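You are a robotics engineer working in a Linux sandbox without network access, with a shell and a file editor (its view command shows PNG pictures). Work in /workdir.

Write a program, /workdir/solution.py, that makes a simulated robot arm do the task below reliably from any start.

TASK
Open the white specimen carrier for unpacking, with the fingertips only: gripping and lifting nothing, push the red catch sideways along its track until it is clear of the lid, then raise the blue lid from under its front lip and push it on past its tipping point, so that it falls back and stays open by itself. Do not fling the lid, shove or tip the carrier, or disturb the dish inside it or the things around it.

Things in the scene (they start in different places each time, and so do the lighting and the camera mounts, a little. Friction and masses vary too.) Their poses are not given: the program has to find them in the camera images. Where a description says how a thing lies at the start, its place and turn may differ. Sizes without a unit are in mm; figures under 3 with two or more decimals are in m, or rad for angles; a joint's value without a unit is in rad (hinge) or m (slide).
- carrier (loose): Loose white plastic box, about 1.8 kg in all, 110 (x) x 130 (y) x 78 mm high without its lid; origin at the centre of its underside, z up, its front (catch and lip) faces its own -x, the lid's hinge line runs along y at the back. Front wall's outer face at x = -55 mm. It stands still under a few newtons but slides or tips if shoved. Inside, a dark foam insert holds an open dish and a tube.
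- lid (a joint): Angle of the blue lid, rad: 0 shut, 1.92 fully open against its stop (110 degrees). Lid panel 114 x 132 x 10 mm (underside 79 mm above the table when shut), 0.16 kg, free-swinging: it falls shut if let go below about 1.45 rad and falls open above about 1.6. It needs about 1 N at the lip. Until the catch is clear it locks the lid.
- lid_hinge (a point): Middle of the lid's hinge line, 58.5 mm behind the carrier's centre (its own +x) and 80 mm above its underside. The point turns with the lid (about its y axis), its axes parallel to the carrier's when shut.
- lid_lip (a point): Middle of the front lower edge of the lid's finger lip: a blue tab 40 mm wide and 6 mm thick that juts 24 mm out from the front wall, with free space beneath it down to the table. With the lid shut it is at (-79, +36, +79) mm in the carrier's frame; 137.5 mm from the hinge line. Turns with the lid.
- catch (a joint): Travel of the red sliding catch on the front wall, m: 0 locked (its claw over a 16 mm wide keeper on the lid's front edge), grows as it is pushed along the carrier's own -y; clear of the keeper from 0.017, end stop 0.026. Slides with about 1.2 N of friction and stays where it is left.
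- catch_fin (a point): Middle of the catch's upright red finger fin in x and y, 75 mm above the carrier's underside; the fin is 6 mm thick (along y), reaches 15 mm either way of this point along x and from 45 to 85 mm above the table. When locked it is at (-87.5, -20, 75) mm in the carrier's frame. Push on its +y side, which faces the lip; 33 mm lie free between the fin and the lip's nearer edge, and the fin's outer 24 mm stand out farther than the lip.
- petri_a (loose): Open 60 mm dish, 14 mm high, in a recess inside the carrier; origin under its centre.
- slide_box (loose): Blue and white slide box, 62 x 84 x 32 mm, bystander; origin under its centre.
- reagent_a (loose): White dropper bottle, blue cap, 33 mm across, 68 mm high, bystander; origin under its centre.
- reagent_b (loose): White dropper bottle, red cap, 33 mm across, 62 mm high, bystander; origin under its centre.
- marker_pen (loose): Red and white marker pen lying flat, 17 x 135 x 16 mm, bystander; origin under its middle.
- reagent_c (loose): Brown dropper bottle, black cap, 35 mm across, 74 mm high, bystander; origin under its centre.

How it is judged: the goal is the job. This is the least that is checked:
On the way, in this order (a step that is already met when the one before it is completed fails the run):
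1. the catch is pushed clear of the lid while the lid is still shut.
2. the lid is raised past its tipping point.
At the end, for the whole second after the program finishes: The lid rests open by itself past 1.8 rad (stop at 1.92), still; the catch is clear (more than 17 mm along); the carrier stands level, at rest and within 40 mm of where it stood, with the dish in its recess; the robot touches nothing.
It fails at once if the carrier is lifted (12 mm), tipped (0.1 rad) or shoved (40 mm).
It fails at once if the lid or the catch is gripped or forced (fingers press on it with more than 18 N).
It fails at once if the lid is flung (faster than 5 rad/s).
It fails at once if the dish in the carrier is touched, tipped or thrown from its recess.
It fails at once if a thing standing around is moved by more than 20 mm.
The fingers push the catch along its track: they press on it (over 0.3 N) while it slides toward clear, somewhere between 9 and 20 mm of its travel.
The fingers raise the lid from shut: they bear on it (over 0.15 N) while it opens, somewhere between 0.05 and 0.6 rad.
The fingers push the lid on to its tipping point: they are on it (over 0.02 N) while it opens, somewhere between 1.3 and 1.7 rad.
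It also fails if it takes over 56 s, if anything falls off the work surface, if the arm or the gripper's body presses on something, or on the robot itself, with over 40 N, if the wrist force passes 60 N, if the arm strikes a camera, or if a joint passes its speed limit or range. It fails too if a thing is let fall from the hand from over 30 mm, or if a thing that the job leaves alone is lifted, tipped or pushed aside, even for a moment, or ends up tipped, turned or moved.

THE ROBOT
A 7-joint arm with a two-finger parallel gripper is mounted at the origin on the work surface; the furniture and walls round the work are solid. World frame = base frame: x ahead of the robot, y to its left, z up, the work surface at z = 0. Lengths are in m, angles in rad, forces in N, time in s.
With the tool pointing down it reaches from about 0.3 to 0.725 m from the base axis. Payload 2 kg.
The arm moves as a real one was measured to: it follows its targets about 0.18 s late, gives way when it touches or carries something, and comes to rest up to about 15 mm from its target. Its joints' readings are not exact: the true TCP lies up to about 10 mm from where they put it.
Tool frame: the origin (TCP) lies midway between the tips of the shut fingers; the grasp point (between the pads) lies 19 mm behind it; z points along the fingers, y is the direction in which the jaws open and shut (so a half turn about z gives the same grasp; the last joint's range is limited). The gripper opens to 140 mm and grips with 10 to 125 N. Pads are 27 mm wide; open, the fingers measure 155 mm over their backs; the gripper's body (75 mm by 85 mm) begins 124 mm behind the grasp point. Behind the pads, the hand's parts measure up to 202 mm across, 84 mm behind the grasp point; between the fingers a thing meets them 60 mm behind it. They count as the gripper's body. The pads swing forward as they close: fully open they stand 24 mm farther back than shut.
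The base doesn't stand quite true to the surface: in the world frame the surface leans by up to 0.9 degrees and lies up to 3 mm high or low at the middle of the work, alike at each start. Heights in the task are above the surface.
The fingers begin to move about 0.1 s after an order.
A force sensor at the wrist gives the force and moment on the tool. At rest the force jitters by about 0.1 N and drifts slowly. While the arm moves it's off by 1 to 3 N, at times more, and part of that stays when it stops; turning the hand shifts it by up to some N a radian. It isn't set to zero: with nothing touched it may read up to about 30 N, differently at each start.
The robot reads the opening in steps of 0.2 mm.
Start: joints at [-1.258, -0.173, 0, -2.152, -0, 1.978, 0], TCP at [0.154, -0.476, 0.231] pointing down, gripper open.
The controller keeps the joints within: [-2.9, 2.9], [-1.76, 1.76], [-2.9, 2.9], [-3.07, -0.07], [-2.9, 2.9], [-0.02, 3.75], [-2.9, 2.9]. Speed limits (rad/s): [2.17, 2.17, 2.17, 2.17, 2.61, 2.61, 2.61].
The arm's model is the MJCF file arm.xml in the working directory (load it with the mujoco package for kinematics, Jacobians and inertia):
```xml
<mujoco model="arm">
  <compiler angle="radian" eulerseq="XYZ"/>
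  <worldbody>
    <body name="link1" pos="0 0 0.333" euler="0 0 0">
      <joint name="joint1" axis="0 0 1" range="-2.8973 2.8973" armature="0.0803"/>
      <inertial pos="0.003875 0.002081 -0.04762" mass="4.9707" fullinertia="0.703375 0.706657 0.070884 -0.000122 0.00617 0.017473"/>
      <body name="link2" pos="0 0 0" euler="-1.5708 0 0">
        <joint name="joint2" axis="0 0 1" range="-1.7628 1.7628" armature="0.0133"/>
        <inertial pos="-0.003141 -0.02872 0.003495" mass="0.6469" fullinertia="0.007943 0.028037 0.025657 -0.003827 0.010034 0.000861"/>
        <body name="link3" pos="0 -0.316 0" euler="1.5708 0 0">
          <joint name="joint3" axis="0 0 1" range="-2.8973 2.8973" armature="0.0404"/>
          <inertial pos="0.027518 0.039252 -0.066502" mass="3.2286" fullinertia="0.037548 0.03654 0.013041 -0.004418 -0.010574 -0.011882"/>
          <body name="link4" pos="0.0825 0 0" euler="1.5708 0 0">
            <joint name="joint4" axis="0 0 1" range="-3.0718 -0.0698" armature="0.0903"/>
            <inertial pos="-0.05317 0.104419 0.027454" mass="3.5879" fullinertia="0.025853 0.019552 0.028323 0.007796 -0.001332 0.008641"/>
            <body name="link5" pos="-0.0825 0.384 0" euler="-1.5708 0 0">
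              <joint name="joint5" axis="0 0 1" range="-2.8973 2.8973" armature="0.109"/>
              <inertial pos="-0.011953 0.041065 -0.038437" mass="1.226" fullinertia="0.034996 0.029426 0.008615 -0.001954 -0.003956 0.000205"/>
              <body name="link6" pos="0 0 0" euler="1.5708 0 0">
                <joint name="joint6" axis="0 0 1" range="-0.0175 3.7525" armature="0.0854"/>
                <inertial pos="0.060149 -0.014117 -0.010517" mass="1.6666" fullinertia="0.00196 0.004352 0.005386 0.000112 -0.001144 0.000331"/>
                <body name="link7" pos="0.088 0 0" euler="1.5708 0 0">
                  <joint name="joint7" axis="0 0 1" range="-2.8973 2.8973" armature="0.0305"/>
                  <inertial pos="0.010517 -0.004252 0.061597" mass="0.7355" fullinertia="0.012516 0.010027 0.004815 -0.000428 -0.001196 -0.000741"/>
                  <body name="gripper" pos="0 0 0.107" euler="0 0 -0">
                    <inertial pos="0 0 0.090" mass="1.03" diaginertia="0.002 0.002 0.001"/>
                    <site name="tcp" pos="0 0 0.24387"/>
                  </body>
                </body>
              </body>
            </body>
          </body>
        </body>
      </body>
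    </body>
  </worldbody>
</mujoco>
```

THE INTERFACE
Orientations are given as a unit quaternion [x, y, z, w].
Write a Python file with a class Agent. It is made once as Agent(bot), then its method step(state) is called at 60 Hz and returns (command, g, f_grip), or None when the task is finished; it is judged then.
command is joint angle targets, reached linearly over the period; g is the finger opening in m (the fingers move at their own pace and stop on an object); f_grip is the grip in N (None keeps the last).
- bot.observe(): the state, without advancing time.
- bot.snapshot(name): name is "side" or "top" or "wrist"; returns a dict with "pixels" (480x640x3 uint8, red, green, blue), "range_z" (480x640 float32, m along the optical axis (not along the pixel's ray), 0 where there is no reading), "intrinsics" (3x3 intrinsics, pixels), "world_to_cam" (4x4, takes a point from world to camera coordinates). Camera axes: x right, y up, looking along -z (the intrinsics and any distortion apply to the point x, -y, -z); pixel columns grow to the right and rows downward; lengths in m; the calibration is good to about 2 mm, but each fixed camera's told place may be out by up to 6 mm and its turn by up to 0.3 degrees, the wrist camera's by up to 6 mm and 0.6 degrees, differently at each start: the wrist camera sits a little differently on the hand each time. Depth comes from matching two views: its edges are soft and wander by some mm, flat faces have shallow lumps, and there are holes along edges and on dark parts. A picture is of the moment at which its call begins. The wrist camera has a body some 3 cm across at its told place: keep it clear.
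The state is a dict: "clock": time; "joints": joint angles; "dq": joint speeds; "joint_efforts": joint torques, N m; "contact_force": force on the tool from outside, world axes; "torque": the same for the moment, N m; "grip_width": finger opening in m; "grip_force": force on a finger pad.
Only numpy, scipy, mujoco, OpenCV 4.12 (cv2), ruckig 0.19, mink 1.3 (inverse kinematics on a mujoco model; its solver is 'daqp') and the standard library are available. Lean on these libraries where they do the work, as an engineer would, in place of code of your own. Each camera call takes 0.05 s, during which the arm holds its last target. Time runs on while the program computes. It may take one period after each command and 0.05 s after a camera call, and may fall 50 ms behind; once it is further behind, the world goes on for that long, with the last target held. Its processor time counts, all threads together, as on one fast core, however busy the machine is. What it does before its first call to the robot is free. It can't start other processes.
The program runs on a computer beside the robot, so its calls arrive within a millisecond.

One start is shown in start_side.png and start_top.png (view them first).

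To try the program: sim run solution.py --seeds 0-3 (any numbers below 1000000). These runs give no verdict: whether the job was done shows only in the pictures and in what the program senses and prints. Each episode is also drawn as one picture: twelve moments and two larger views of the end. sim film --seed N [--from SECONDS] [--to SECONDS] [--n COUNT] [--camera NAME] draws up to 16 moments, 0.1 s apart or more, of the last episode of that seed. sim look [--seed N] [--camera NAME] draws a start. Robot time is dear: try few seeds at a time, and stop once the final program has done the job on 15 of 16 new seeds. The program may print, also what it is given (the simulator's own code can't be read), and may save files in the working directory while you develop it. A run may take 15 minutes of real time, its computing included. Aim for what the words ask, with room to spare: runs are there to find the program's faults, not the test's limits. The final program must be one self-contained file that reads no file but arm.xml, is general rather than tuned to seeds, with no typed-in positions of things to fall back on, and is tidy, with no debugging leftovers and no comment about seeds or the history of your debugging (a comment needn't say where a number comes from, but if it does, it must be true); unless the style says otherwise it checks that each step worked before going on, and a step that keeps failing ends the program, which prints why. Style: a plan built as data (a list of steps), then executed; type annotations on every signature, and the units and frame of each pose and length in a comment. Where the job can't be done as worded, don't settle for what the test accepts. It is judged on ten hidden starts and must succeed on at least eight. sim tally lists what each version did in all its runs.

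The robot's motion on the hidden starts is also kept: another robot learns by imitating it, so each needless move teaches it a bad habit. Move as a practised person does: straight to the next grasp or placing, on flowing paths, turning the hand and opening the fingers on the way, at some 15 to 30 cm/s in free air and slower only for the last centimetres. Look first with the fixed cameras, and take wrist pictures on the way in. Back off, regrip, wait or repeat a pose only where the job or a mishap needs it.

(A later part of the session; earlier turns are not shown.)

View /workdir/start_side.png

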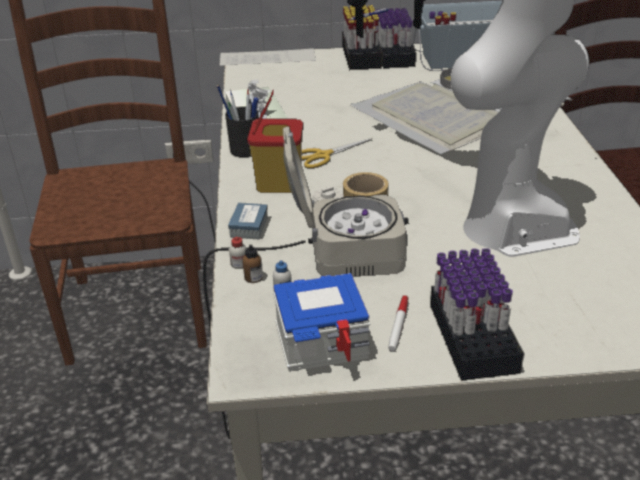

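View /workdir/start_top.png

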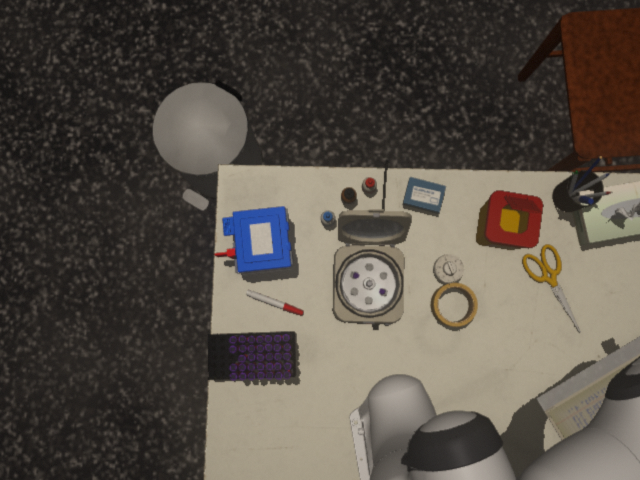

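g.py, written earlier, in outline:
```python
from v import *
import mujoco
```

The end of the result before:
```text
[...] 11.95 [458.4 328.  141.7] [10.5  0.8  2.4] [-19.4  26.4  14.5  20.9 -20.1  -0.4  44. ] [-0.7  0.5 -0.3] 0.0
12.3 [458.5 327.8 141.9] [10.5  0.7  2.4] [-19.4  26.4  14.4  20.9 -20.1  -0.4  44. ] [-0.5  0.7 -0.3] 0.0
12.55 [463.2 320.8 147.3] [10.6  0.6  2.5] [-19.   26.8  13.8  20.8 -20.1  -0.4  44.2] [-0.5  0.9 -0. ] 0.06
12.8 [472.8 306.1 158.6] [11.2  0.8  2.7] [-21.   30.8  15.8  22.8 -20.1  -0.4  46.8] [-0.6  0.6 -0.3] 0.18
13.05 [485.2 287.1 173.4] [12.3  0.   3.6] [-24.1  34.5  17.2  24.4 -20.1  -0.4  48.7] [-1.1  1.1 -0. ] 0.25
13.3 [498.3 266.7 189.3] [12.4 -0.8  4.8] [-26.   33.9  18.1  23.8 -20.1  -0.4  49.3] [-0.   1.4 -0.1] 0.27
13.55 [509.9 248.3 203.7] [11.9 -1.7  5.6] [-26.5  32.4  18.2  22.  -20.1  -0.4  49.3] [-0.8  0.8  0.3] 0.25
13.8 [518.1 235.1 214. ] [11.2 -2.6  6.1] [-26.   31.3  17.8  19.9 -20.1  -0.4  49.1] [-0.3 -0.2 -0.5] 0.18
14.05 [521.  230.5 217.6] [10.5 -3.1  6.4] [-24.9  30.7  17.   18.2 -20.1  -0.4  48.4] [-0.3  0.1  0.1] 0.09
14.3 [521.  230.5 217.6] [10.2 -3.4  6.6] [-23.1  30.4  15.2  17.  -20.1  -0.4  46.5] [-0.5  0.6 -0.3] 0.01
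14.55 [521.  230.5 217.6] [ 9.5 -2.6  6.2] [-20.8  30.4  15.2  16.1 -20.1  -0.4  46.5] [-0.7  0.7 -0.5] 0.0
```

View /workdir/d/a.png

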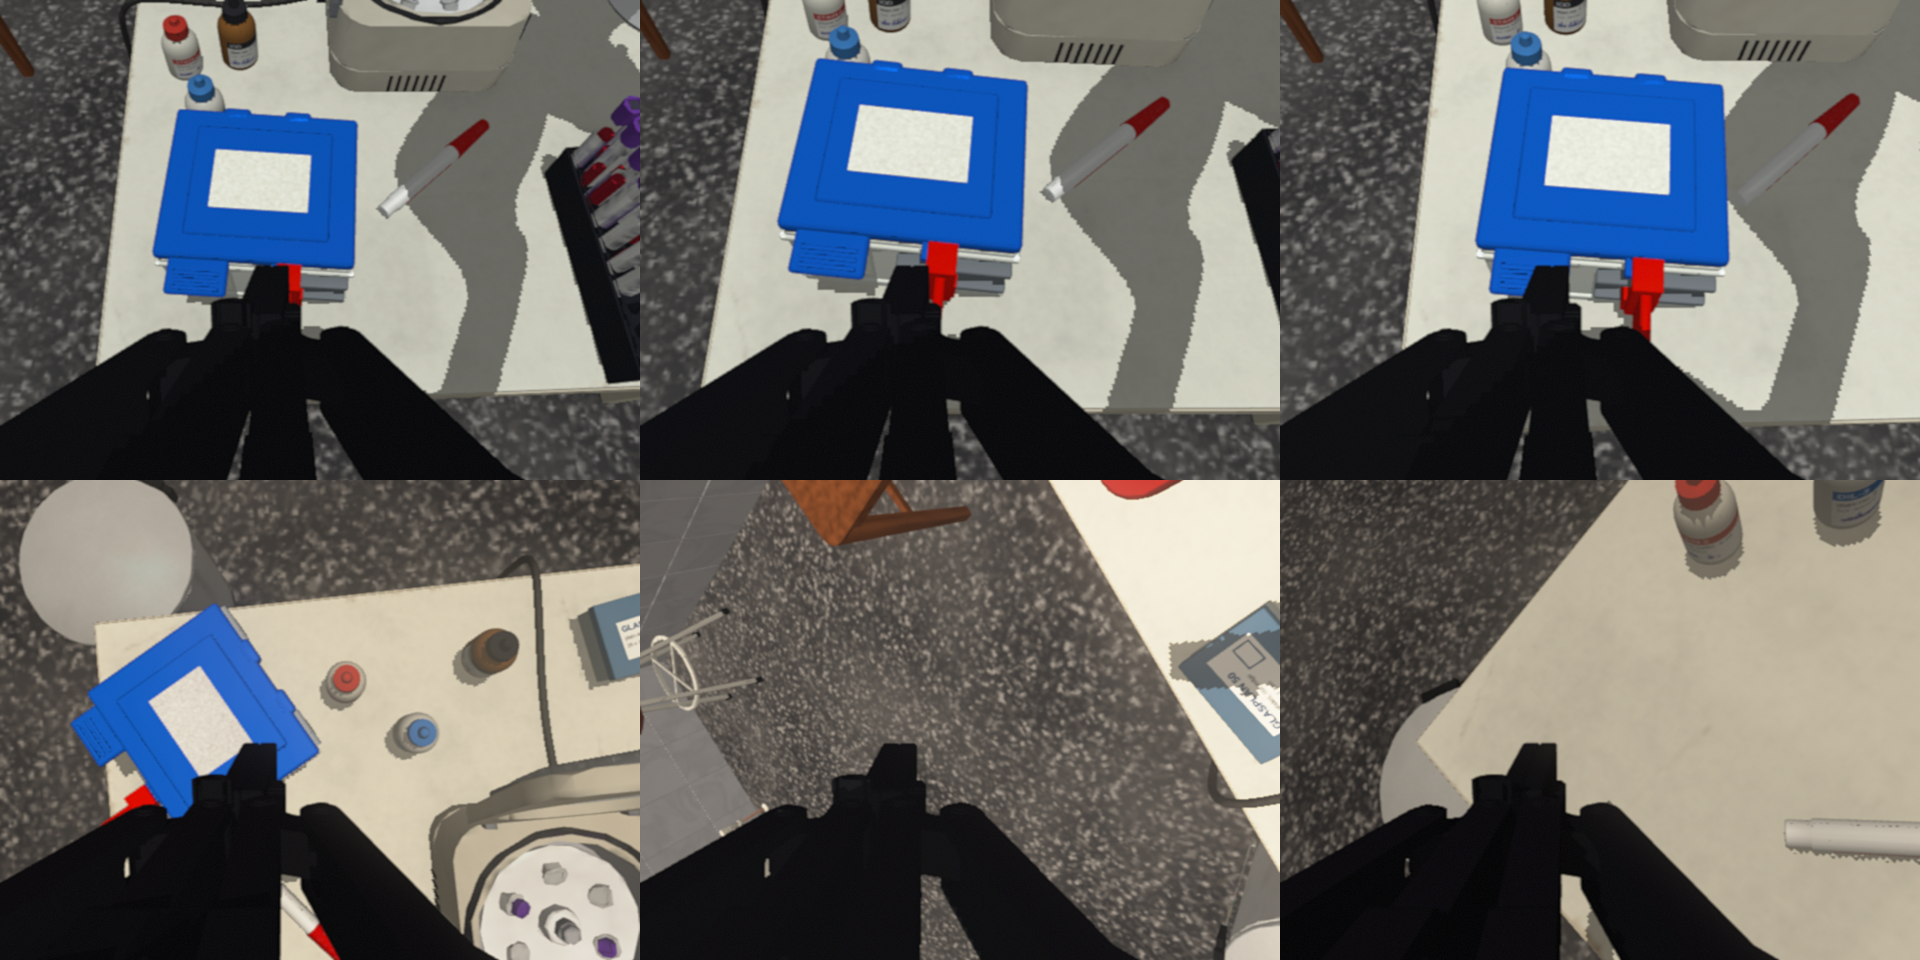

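```bash
cd /workdir; cat > id.py <<'E'
from g import *
from scipy.optimize import least_squares
from scipy.signal import savgol_filter
np.set_printoptions(precision=2,suppress=True,linewidth=190)
def load(k,t0):
    log,_=pickle.load(open(f'd/probe{k}.pk','rb'));log=[l for l in log if l[0]['clock']>t0]
    t=np.array([l[0]['clock'] for l in log]);g=lambda n:np.array([l[0][n] for l in log])
    q,dq,tau=g('joints'),g('dq'),g('joint_efforts');c=np.array([l[1] for l in log]);J=[];M=[];B=[]
    for a,b in zip(q,dq):
        dd.qpos[:]=a;dd.qvel[:]=b;mujoco.mj_forward(m,dd);j=np.zeros((6,7));mujoco.mj_jacBody(m,dd,j[:3],j[3:],m.body('gripper').id);J.append(j);B.append(dd.qfrc_bias.copy())
        mm=np.zeros((7,7))
        for i in range(7):mujoco.mj_mulM(m,dd,mm[i],np.eye(7)[i])
        M.append(mm)
    return t,q,dq,tau-np.array(B),c,np.array(J),np.array(M)
S=[load(4396,.2),load(4532,7.6)]
for delay in(0,.008,.017,.025,.033,.05,.07):
    A=[];y=[]
    for t,q,dq,tau,c,J,M in S:
        tc=np.r_[t[1:],t[-1]+1/60];e=np.stack([np.interp(t-delay,tc,c[:,i]) for i in range(7)],1)-q
        for i in range(len(t)):
            A.append(np.hstack([np.diag(e[i]),J[i].T*(J[i]@e[i]),-np.diag(dq[i]),-J[i].T*(J[i]@dq[i]),np.eye(7)]));y.append(tau[i])
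    A=np.vstack(A);y=np.concatenate(y);x=np.linalg.lstsq(A,y)[0];print(delay,(A@x-y).reshape(-1,7).std(0),'\n',x[:7],x[7:13],x[13:20],x[20:26],x[26:])
for t,q,dq,tau,c,J,M in S:
    r=tau-np.einsum('nij,nj->ni',M,savgol_filter(np.gradient(dq,t,axis=0),7,2,axis=0))
    for j in range(7):
        ed=[-1,-.3,-.1,-.03,-.01,-.003,.003,.01,.03,.1,.3,1]
        print(j,np.array([r[(dq[:,j]>a)&(dq[:,j]<b),j].mean() if ((dq[:,j]>a)&(dq[:,j]<b)).sum()>3 else np.nan for a,b in zip(ed,ed[1:])]))
E
python id.py
```

```text
0 [0.26 0.18 0.21 0.21 0.07 0.1  0.09] 
 [37.59 29.51 42.46 26.4  35.86 19.06 11.24] [290.67 279.49 264.85  10.34  13.66   6.03] [7.99 8.15 8.09 6.61 5.   2.65 1.76] [48.41 40.44 31.45  2.88  3.03  1.41] [ 0.64  0.01  0.48 -0.06  0.06 -0.02  0.05]
0.008 [0.24 0.16 0.19 0.18 0.06 0.09 0.08] 
 [38.21 29.86 43.88 26.2  35.88 19.98 11.08] [308.8  297.86 281.45  10.37  13.67   7.11] [7.83 8.01 8.06 6.51 4.79 2.7  1.69] [48.4  41.18 32.8   2.77  2.9   1.53] [ 0.61  0.01  0.46 -0.05  0.07 -0.01  0.07]
0.017 [0.22 0.14 0.18 0.14 0.05 0.08 0.07] 
 [38.7  30.2  45.35 25.85 35.88 21.04 10.87] [329.85 319.56 301.6   10.43  13.68   8.37] [7.6  7.82 7.97 6.36 4.57 2.74 1.63] [48.05 41.87 34.35  2.64  2.74  1.65] [ 0.58  0.02  0.44 -0.05  0.08 -0.01  0.08]
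0.025 [0.19 0.12 0.16 0.12 0.04 0.07 0.06] 
 [38.96 30.47 46.43 25.5  35.87 21.92 10.68] [347.65 338.03 319.63  10.48  13.7    9.43] [7.34 7.62 7.82 6.21 4.36 2.75 1.57] [47.28 42.08 35.46  2.52  2.6   1.72] [ 0.55  0.02  0.42 -0.04  0.08 -0.    0.09]
0.033 [0.17 0.1  0.15 0.09 0.04 0.06 0.05] 
 [39.05 30.68 47.38 25.06 35.85 22.79 10.49] [365.36 356.75 338.69  10.54  13.74  10.48] [7.05 7.4  7.61 6.05 4.15 2.75 1.52] [46.14 42.09 36.53  2.39  2.46  1.78] [ 0.52  0.02  0.4  -0.04  0.09 -0.    0.11]
0.05 [0.15 0.08 0.14 0.05 0.03 0.04 0.04] 
 [38.72 30.99 48.72 24.06 35.76 24.39 10.11] [398.51 392.53 378.86  10.68  13.84  12.44] [6.33 6.85 7.   5.67 3.7  2.64 1.41] [42.22 40.76 37.84  2.12  2.17  1.81] [ 0.47  0.02  0.37 -0.04  0.1   0.01  0.13]
0.07 [0.15 0.09 0.14 0.07 0.04 0.04 0.03] 
 [37.67 31.1  49.26 22.87 35.59 25.75  9.75] [427.6  425.45 422.77  10.85  14.    14.16] [5.38 6.09 6.03 5.18 3.12 2.36 1.29] [35.23 36.89 37.37  1.81  1.84  1.71] [ 0.44  0.01  0.34 -0.03  0.11  0.02  0.15]
0 [ nan 0.44 0.36 0.42 0.39 0.91 1.83 1.76 1.78 1.22 0.78]
1 [  nan -1.13 -1.   -1.01 -1.   -0.12  0.91  1.26  1.24  1.21  0.76]
2 [ nan  nan 0.09 0.1  0.04 0.42 0.24 0.08  nan  nan  nan]
3 [  nan -1.68 -1.64 -1.65 -1.68 -0.58  0.77  0.72  0.73  0.82  0.89]
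4 [  nan -0.93 -0.91 -0.91 -0.92 -0.56   nan   nan   nan   nan   nan]
5 [-0.69 -0.7  -0.72 -0.72 -0.71 -0.22  0.18  0.18  0.18  0.2    nan]
6 [-0.49 -0.52 -0.54 -0.53 -0.54 -0.06  0.53  0.53  0.53   nan   nan]
0 [0.37 0.37 0.38 0.38  nan 1.3  1.86 1.82 1.89 1.92  nan]
1 [  nan   nan -1.25 -1.28 -1.29 -0.58  1.09  1.1   1.09   nan   nan]
2 [0.38 0.33 0.28 0.29 0.29 0.81 1.73 1.75 1.75 1.76  nan]
3 [  nan   nan -1.04 -1.04 -1.04 -0.2   1.37  1.37  1.36  1.36   nan]
4 [ nan  nan  nan  nan  nan 0.87 1.1   nan  nan  nan  nan]
5 [  nan   nan -0.3  -0.3  -0.31  0.18  0.58  0.57  0.58   nan   nan]
6 [  nan -0.53 -0.53 -0.53 -0.53 -0.49   nan   nan   nan   nan   nan]
```

```bash
cd /workdir; cat > p.py <<'E'
from g import *
import itertools,time
from scipy.optimize import least_squares
from scipy.spatial.transform import Rotation as R
np.set_printoptions(precision=2,suppress=True,linewidth=190)
def box(*r):return np.array(list(itertools.product(*r)))/1e3
def proj(P,T,K):
    c=P@T[:3,:3].T+T[:3,3];return np.stack([c[...,0]/-c[...,2]*K[0,0]+K[0,2],c[...,1]/c[...,2]*K[1,1]+K[1,2]],-1)
def sd(px,boxes):
    o=[]
    for b in boxes:
        h=b[cv2.convexHull(b.astype('f4'),returnPoints=False)[:,0]];e=np.roll(h,-1,0)-h;n=np.c_[e[:,1],-e[:,0]];n/=np.linalg.norm(n,axis=1)[:,None]
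        o.append((px@n.T-(h*n).sum(1)).max(1))
    return np.min(o,0)
def draw(im,bs,k=4):
    for b in bs:cv2.polylines(im,[np.int32((cv2.convexHull(b.astype('f4'))+.5)*k)],True,(0,255,0),1)
def cal(st,p):
    w=st['grip_width']*500;z=-24 if w>30 else 0
    B=np.array([box((-13.5,13.5),(s*w,s*(w+7.5)),(z-60,z)) for s in(-1,1)])
    T=p['world_to_cam']@fk(st['joints']);K=p['intrinsics']
    g=p['pixels'].max(-1);pts=[]
    for b in B:
        u=proj(b[1::2],T,K);lo=(u.min(0)-22).astype(int);hi=(u.max(0)+[22,0 if w>30 else -40]).astype(int)
        r=g[lo[1]:hi[1],lo[0]:hi[0]];t,mk=cv2.threshold(r,0,1,cv2.THRESH_BINARY_INV+cv2.THRESH_OTSU)
        a=np.argwhere(mk[1:]!=mk[:-1])+[.5,0];c=np.argwhere(mk[:,1:]!=mk[:,:-1])+[0,.5];pts.append(np.vstack([a,c])[:,::-1]+lo)
    px=np.vstack(pts)
    r=least_squares(lambda x:np.r_[sd(px,proj(B@R.from_rotvec([0,0,x[3]/1e3]).as_matrix().T+x[:3]/1e3,T,K)),x*.02],np.zeros(4),loss='soft_l1',f_scale=.5)
    im=cv2.resize(p['pixels'],None,fx=4,fy=4);draw(im,proj(B+r.x[:3]/1e3,T,K))
    print(round(w),r.x,np.percentile(abs(r.fun),[50,90]));return r.x,im
if __name__=='__main__':
  for d in D:x,im=cal(d['st'],d['wrist'])
  for k in(4532,4396):
    log,pics=pickle.load(open(f'd/probe{k}.pk','rb'));W=[(s,p) for n,s,p in pics if n=='wrist']
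    o=[cal(*w) for w in W]
  off=o[0][0][:3]/1e3
  LID=np.array([box((-57,57),(-66,66),(79,89)),box((-79,-55),(16,56),(79,85))])
  for i,(st,p) in enumerate(W[1:]):
    F=fk(st['joints']);S=np.eye(4);S[:3,3]=F[:3,:3]@off;p=dict(p);T=p['world_to_cam']=p['world_to_cam']@S;K=p['intrinsics']
    h=cv2.cvtColor(p['pixels'],cv2.COLOR_RGB2HSV);mk=cv2.inRange(h,(102,130,50),(120,255,255))
    c=max(cv2.findContours(mk,cv2.RETR_EXTERNAL,cv2.CHAIN_APPROX_NONE)[0],key=cv2.contourArea)[::2,0]
    f=lambda x,B=LID:proj(B@R.from_rotvec([0,0,x[3]]).as_matrix().T+x[:3],T,K)
    r=least_squares(lambda x:sd(c,f(x))+.5,[.44,.28,0,-1.6],loss='soft_l1',x_scale=[.001,.001,.001,.01]);x=r.x
    P=(cloud(p)-x[:3])@R.from_rotvec([0,0,x[3]]).as_matrix();k=(abs(P[...,0])<.048)&(abs(P[...,1])<.057)&(abs(P[...,2]-.089)<.015)
    print(x*1e3,np.percentile(abs(r.fun),[50,90]),np.linalg.lstsq(np.c_[P[k][:,:2],np.ones(k.sum())],P[k][:,2])[0]*1e3)
    if i==3:
        im2=cv2.resize(p['pixels'],None,fx=4,fy=4);draw(im2,f(x));draw(im2,f(x,np.array([box((-102.5,-72.5),(-23,-17),(45,85))])))
        red=((h[...,0]<8)|(h[...,0]>172))&(h[...,1]>150)&(p['range_z']>0)&(P[...,0]<-.04)&(abs(P[...,1])<.06)
        for v in range(255,340,5):
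            if red[v].any():print(v,np.median(P[v][red[v]],0)*1e3,P[v][red[v]][[0,-1],1]*1e3)
  cv2.imwrite('d/a.png',np.hstack([im2[200:1400,700:1900],np.vstack([im[1000:1400,100:500],im[1000:1400,1700:2100],o[2][1][900:1300,900:1300]])])[...,::-1])
E
python p.py
```

View /workdir/d/a.png

```text
70 [ 4.   -0.14 -4.05 -4.01] [0.41 0.84]
70 [ 3.    5.34 -3.03 -0.24] [0.28 0.86]
70 [ 4.98 -0.07 -0.87  9.11] [0.4  0.91]
70 [ 0.5   1.26 -4.99  1.36] [0.35 0.86]
70 [-0.68  1.12  2.1  -4.11] [0.33 1.18]
70 [-4.03 -0.43 -0.17  6.55] [0.41 2.74]
70 [ 3.    5.34 -3.04 -0.37] [0.28 0.87]
0 [5.62 6.23 8.48 3.54] [0.13 0.73]
0 [4.79 6.02 5.15 5.36] [0.15 0.7 ]
0 [5.14 6.08 6.54 0.97] [0.12 0.71]
0 [5.14 6.08 6.54 0.99] [0.12 0.71]
0 [ -24.13  -10.98 -102.23 -102.26] [ 4.02 10.98]
0 [3.58 5.47 0.43 4.4 ] [0.07 0.72]
70 [ 4.   -0.13 -4.05 -4.04] [0.41 0.83]
0 [ 4.93  1.35  2.56 91.13] [0.39 2.02]
0 [-19.32  -0.89 -59.77 156.28] [ 3.03 10.02]
0 [ -24.87   -5.1  -102.47  242.22] [2.35 9.48]
0 [  2.79  -1.38  -7.59 -36.91] [0.41 9.93]
0 [ 6.36  0.77  6.21 14.59] [0.13 0.73]
0 [-13.99   1.67 -20.83 369.34] [ 5.79 11.51]
[  446.03   273.73    -3.01 -1668.62] [0.56 2.81] [-14.21  47.88  94.96]
[  443.88   273.75    -2.8  -1666.55] [0.79 3.99] [-11.98  46.51  94.34]
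[  443.77   274.85    -1.01 -1665.26] [0.79 4.26] [-11.78  46.71  93.27]
[  443.42   272.75    -4.7  -1668.8 ] [0.73 4.41] [-12.6   45.78  95.54]
260 [-61.9  -24.45  93.75] [-17.05 -31.94]
265 [-64.85 -24.72  94.06] [-17.25 -32.67]
270 [-67.35 -24.57  93.94] [-17.31 -32.14]
275 [-70.05 -24.96  94.3 ] [-17.43 -33.65]
280 [-72.85 -24.74  94.56] [-17.11 -33.96]
285 [-75.58 -24.81  94.69] [-17.37 -34.47]
290 [-77.12 -22.29  92.41] [-12.79 -36.59]
295 [-78.24 -21.26  86.88] [-12.86 -31.22]
300 [-78.85 -21.6   78.32] [-13.1  -32.82]
305 [-79.95 -21.19  74.33] [-13.34 -32.07]
310 [-83.69 -21.28  76.37] [-15.23 -30.59]
315 [-88.75 -22.61  87.33] [-19.67 -27.15]
320 [-91.42 -22.79  87.4 ] [-20.17 -27.18]
325 [-94.37 -22.67  89.  ] [-19.63 -27.58]
330 [-97.14 -24.72  90.82] [-15.89 -27.6 ]
335 [-103.41  -24.16  108.85] [-22.7  -25.68]
[  444.4    266.47   -18.83 -1691.65] [ 5.27 43.  ] [ -7.11 -11.5  103.08]
[  382.59   256.7   -421.47 -1866.16] [2.09 6.13] [0. 0. 0.]
```

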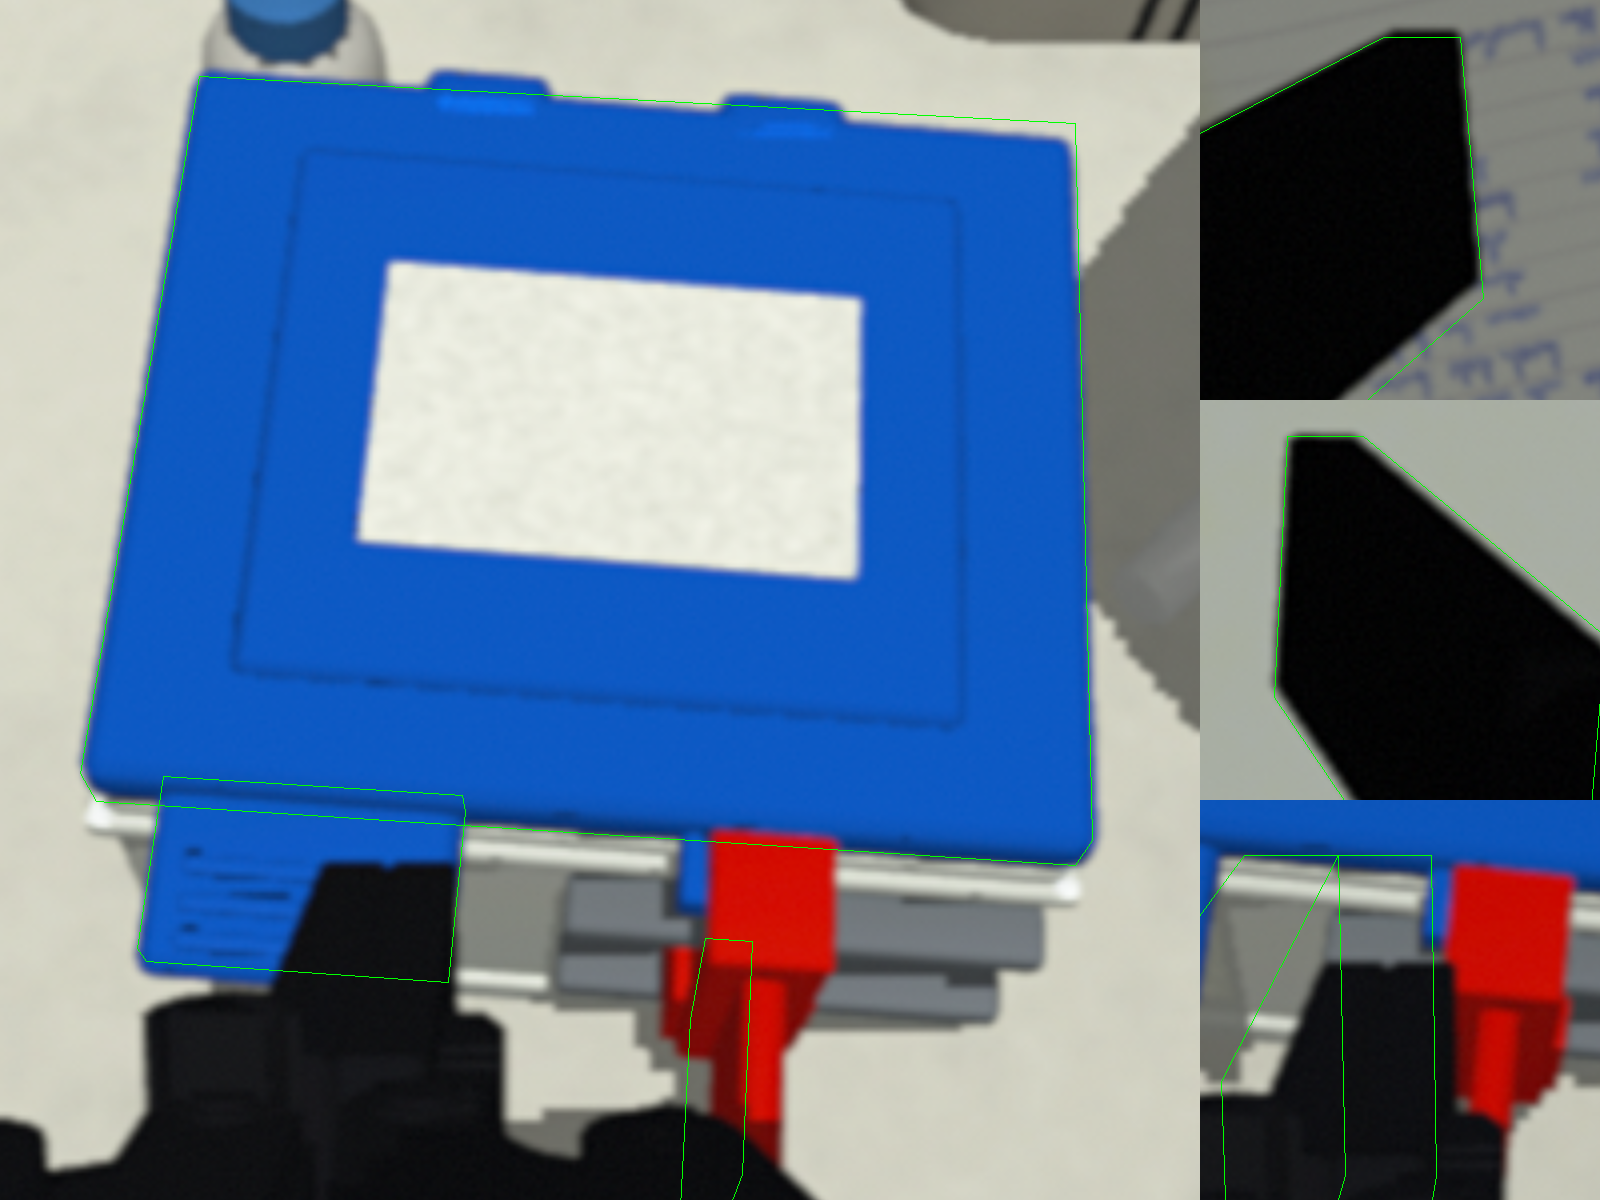

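```bash
cd /workdir; cat > p2.py <<'E'
from p import *
ims=[]
for k,idx,x0 in((4396,(1,2,3,4),[.44,.28,0,0,0,-1.66]),(4532,(1,),[.455,.30,0,0,0,-1.05])):
  log,pics=pickle.load(open(f'd/probe{k}.pk','rb'));W=[(s,p) for n,s,p in pics if n=='wrist']
  off=cal(*W[0])[0][:3]/1e3
  for i in idx:
    st,p=W[i];F=fk(st['joints']);C=np.linalg.inv(p['world_to_cam']@F);print(C[:3,3]*1e3,R.from_matrix(C[:3,:3]).as_rotvec()*1e3)
    S=np.eye(4);S[:3,3]=F[:3,:3]@off;p=dict(p);T=p['world_to_cam']=p['world_to_cam']@S;K=p['intrinsics']
    h=cv2.cvtColor(p['pixels'],cv2.COLOR_RGB2HSV);mk=cv2.inRange(h,(102,120,50),(120,255,255))
    c=max(cv2.findContours(mk,cv2.RETR_EXTERNAL,cv2.CHAIN_APPROX_NONE)[0],key=cv2.contourArea)[::2,0]
    f=lambda x,B:proj(B@R.from_euler('xyz',x[3:6]).as_matrix().T+x[:3],T,K)
    L=lambda a,b,c:np.array([box((-57+a,57+b),(-66-c,66+c),(79,89)),box((-79,-55),(16,56),(79,85))])
    Q=cloud(p);loc=lambda x,Q:(Q-x[:3])@R.from_euler('xyz',x[3:6]).as_matrix()
    P=loc(np.array(x0),Q);kk=(abs(P[...,0])<.04)&(abs(P[...,1])<.05)&(abs(P[...,2]-.089)<.02);q=Q[kk][::40]
    for free in(1,0):
      r=least_squares(lambda x:np.r_[sd(c,f(x,L(*x[6:]*free)))+.5,(loc(x,q)[:,2]-.089)*1e3,x[6:]*.01],x0+[0,0,0],loss='cauchy',x_scale='jac');x=r.x
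      print(x[:6]*1e3,x[6:],np.percentile(abs(r.fun[:len(c)]),[50,80]),r.fun[len(c):].mean().round(2),r.fun[len(c):].std().round(2),'fin',(x[:3]+R.from_euler('xyz',x[3:6]).apply([-.0875,-.02,.075]))*1e3)
    P=loc(x,Q);red=((h[...,0]<8)|(h[...,0]>172))&(h[...,1]>150)&(p['range_z']>0)&(P[...,0]<-.04)&(abs(P[...,1])<.06)&(P[...,2]>.088)&(P[...,0]>-.072)
    if red.any():print('claw',np.percentile(P[red],[2,50,98],axis=0).T*1e3)
    im2=cv2.resize(p['pixels'],None,fx=3,fy=3);draw(im2,f(x,L(0,0,0)),3);draw(im2,f(x,np.array([box((-102.5,-72.5),(-23,-17),(45,85))])),3);ims.append(im2[150:1100,200:1400])
cv2.imwrite('d/a.png',np.hstack([ims[3][:,300:],ims[4][:,:900]])[...,::-1])
E
python p2.py
```

View /workdir/d/a.png

```text
70 [ 4.   -0.13 -4.05 -4.04] [0.41 0.83]
[ -65.87  -18.42 -225.08] [ 2117.78 -2115.38  -212.31]
[  449.39   277.51     3.65    52.52     5.98 -1663.41] [ 2.07 -2.01 -1.69] [0.34 1.2 ] -0.15 1.08 fin [433.63 366.41  78.02]
[  447.78   277.84     3.43    45.91    19.06 -1653.51] [0. 0. 0.] [1.71 3.69] -0.11 1.18 fin [431.55 365.56  79.09]
claw [[-71.73 -66.46 -60.69]
 [-25.71 -22.69 -20.92]
 [ 88.06  90.15 109.6 ]]
[ -65.87  -18.42 -225.08] [ 2117.78 -2115.37  -212.32]
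[  447.02   277.48     3.22    49.34     7.   -1661.25] [ 1.71 -2.5  -1.84] [0.35 1.43] -0.17 1.01 fin [431.3  366.24  77.75]
[  448.36   277.17     3.16    46.2     13.09 -1646.29] [0. 0. 0.] [1.86 5.28] -0.1 1.05 fin [431.51 365.22  78.3 ]
claw [[-71.78 -66.54 -60.31]
 [-29.5  -24.35 -17.5 ]
 [ 88.01  88.4   89.5 ]]
[ -65.87  -18.42 -225.07] [ 2117.79 -2115.38  -212.32]
[  446.45   278.13     3.87    49.68     8.32 -1659.71] [ 1.75 -2.51 -1.79] [0.33 2.11] -0.08 0.91 fin [430.56 366.77  78.5 ]
[  447.77   277.68     3.85    45.47    14.71 -1650.37] [0. 0. 0.] [1.84 5.33] -0.05 0.97 fin [431.33 365.66  79.14]
claw [[-71.69 -64.36 -59.34]
 [-30.65 -24.34 -17.75]
 [ 88.03  88.63  98.02]]
[ -65.88  -18.42 -225.08] [ 2117.78 -2115.36  -212.33]
[  447.35   276.37     2.56    50.72     0.41 -1659.93] [ 1.71 -2.88 -1.76] [0.41 2.64] -0.09 0.95 fin [431.46 365.61  76.49]
[  445.77   276.57     2.32    49.81    15.97 -1658.53] [0. 0. 0.] [3.4  5.64] -0.02 1.04 fin [429.72 364.62  77.62]
claw [[-71.84 -66.84 -59.5 ]
 [-27.19 -20.22 -14.51]
 [ 88.02  88.3   89.58]]
70 [ 3.    5.34 -3.04 -0.37] [0.28 0.87]
[ -65.87  -18.43 -225.08] [ 2117.78 -2115.38  -212.34]
[  465.73   288.85     6.5      3.91   -40.82 -1086.94] [ 1.96  0.03 -1.6 ] [ 1.29 41.37] 0.04 1.17 fin [405.67 359.5   77.79]
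[  464.6    288.23     6.4      4.66   -37.59 -1087.9 ] [0. 0. 0.] [ 3.29 42.58] 0.09 1.18 fin [404.67 358.71  77.96]
claw [[-71.59 -62.53 -49.18]
 [-26.48 -17.66 -13.33]
 [ 88.03  89.6  130.04]]
```

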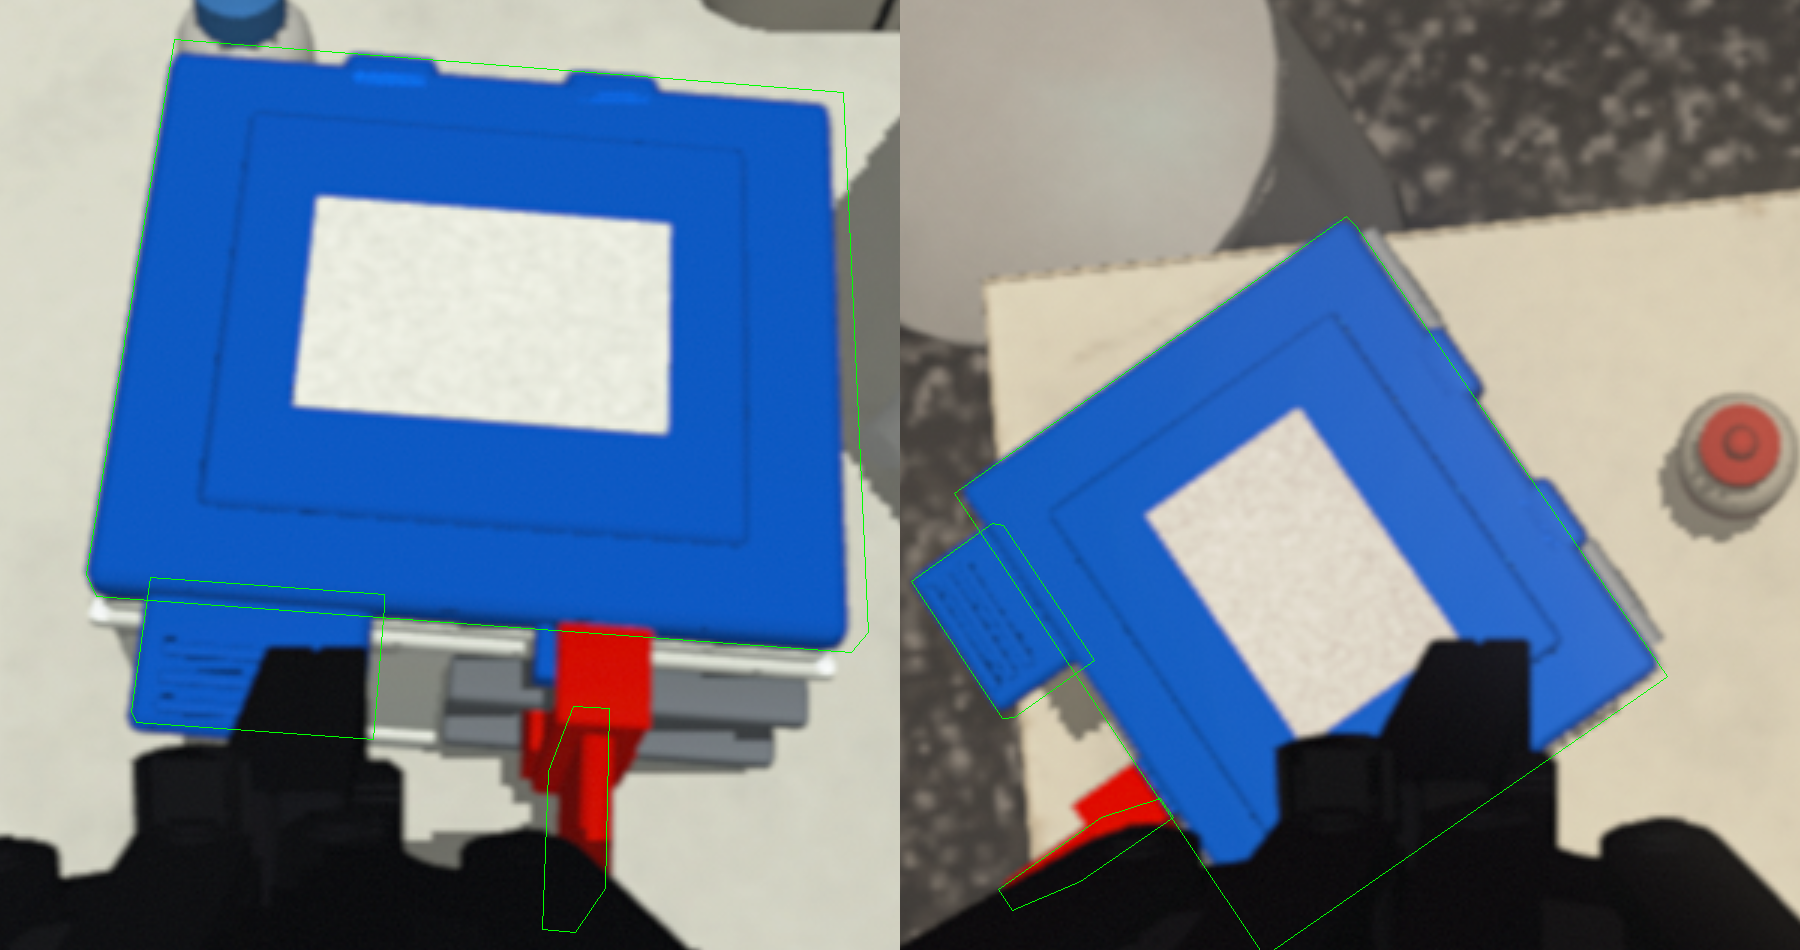

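```bash
cd /workdir; cat > p3.py <<'E'
from p import *
def plane(P):
    A=np.c_[P[:,:2],np.ones(len(P))];return least_squares(lambda x:(A@x-P[:,2])*1e3,[0,0,np.median(P[:,2])],loss='cauchy').x
for d in D:
    P=cloud(d['wrist'])-[.154,-.476,0];k=(abs(P[...,2])<.025);k[:,:330]=0;print('start table',plane(P[k][::50])*1e3)
log,pics=pickle.load(open(f'd/probe4396.pk','rb'));W=[(s,p) for n,s,p in pics if n=='wrist']
off=cal(*W[0])[0][:3]/1e3;V=[];ims=[]
for i in(1,2,3,4,5):
    st,p=W[i];F=fk(st['joints'])
    S=np.eye(4);S[:3,3]=F[:3,:3]@off;p=dict(p);T=p['world_to_cam']=p['world_to_cam']@S;K=p['intrinsics']
    h=cv2.cvtColor(p['pixels'],cv2.COLOR_RGB2HSV);mk=cv2.inRange(h,(102,120,50),(120,255,255))
    cs=sorted(cv2.findContours(mk,cv2.RETR_LIST,cv2.CHAIN_APPROX_NONE)[0],key=cv2.contourArea);c=cs[-1][::2,0]
    f=lambda x,B:proj(B@R.from_euler('xyz',x[3:6]).as_matrix().T+x[:3],T,K)
    L=np.array([box((-57,57),(-66,66),(79,89)),box((-79,-55),(16,56),(79,85))])
    Q=cloud(p);loc=lambda x,Q:(Q-x[:3])@R.from_euler('xyz',x[3:6]).as_matrix()
    x0=np.array([.447,.2775,.003,.05,.007,-1.661]);P=loc(x0,Q)
    kk=(abs(P[...,0])<.05)&(abs(P[...,1])<.06)&(abs(P[...,2]-.089)<.02);tb=(abs(P[...,2])<.015)&(np.linalg.norm(P[...,:2],axis=-1)<.16)
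    print(i,'lid',plane(P[kk][::20])*1e3,'table',plane(P[tb][::20])*1e3)
    ims.append(cv2.applyColorMap(np.uint8(np.clip(np.where(P[...,2]>.05,P[...,2]-.089,P[...,2])/.02+.5,0,1)*255),cv2.COLORMAP_TURBO))
    r=least_squares(lambda x:sd(c,f(x,L))+.5,x0-[0,0,.006,0,0,0],loss='cauchy',x_scale='jac');print('  sil6',r.x*1e3,np.percentile(abs(r.fun),[50,80]))
    lab=cs[-2][:,0];pl=P[lab[:,1],lab[:,0]];pl=pl[abs(pl[:,2]-.089)<.005];print('  label',cv2.minAreaRect(np.float32(pl[:,:2]*1e3)))
    V.append((T,cv2.approxPolyDP(cs[-2],6,True)[:,0]))
    print('  tip depth',np.median(p['range_z'][270:280,262:282][p['range_z'][270:280,262:282]>0]),(T@F@[-.0135,0,-.012,1])[2])
def cen(q):
    h=np.c_[q,np.ones(4)];c=np.cross(np.cross(h[0],h[2]),np.cross(h[1],h[3]));return c[:2]/c[2]
V=[v for v in V if len(v[1])==4];r=least_squares(lambda X:np.concatenate([proj(X,T,K)-cen(q) for T,q in V]),[.44,.28,.09]);print(len(V),r.x*1e3,r.fun)
cv2.imwrite('d/a.png',np.hstack([ims[0],ims[1],ims[3]]))
E
python p3.py
```

View /workdir/d/a.png

```text
start table [ -3.52 -33.41   6.25]
start table [  2.44 -31.93   6.72]
start table [  7.69 -27.18   4.94]
start table [  0.02 -33.06   7.06]
start table [  3.38 -32.19   0.27]
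start table [  3.73 -28.07   4.8 ]
70 [ 4.   -0.13 -4.05 -4.04] [0.41 0.83]
1 lid [ 4.7   3.97 89.11] table [-2.03 -1.06 -2.25]
  sil6 [  449.77   274.5     -4.51    44.93    22.64 -1662.85] [0.39 1.84]
  label ((1.2047595977783203, 2.7820911407470703), (68.94578552246094, 48.104087829589844), 89.52350616455078)
  tip depth 0.2116638 -0.21604540341382153
2 lid [ 4.99 -0.38 88.8 ] table [-3.26 -2.14 -2.61]
  sil6 [  447.47   274.16    -4.05    46.      19.13 -1660.65] [0.38 3.3 ]
  label ((2.0070114135742188, 0.8058395385742188), (69.0052719116211, 48.45482635498047), 89.59741973876953)
  tip depth 0.21008359 -0.2160468326309414
3 lid [ 2.45 -1.3  89.52] table [-4.74 -2.98 -1.84]
  sil6 [  447.67   275.14    -3.13    46.56    22.67 -1657.9 ] [0.38 3.31]
  label ((1.4164695739746094, 0.6328048706054688), (47.98637008666992, 68.46112060546875), 0.0052066221833229065)
  tip depth 0.21227188 -0.21603905677875884
4 lid [ 8.31 -1.41 88.17] table [-2.3  -1.62 -3.24]
  sil6 [  446.93   274.19    -4.58    45.41    20.82 -1661.21] [0.47 3.73]
  label ((2.2262744903564453, 0.404815673828125), (68.46788024902344, 47.9582405090332), 89.68931579589844)
  tip depth 0.21103446 -0.21605025286322388
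5 lid [-2.08 12.41 88.43] table [-0.84 -1.11 -3.03]
  sil6 [  450.63   273.93    -5.77    54.49    17.4  -1660.46] [ 0.91 43.55]
  label ((0.0, 0.0), (0.0, 0.0), 0.0)
  tip depth 0.21153715 -0.21604460544714799
5 [ 515.8  -195.2  -633.89] [  1.09 -28.68  -8.72   2.92  28.57   2.29 -47.66 -10.26  27.98  34.92]
```

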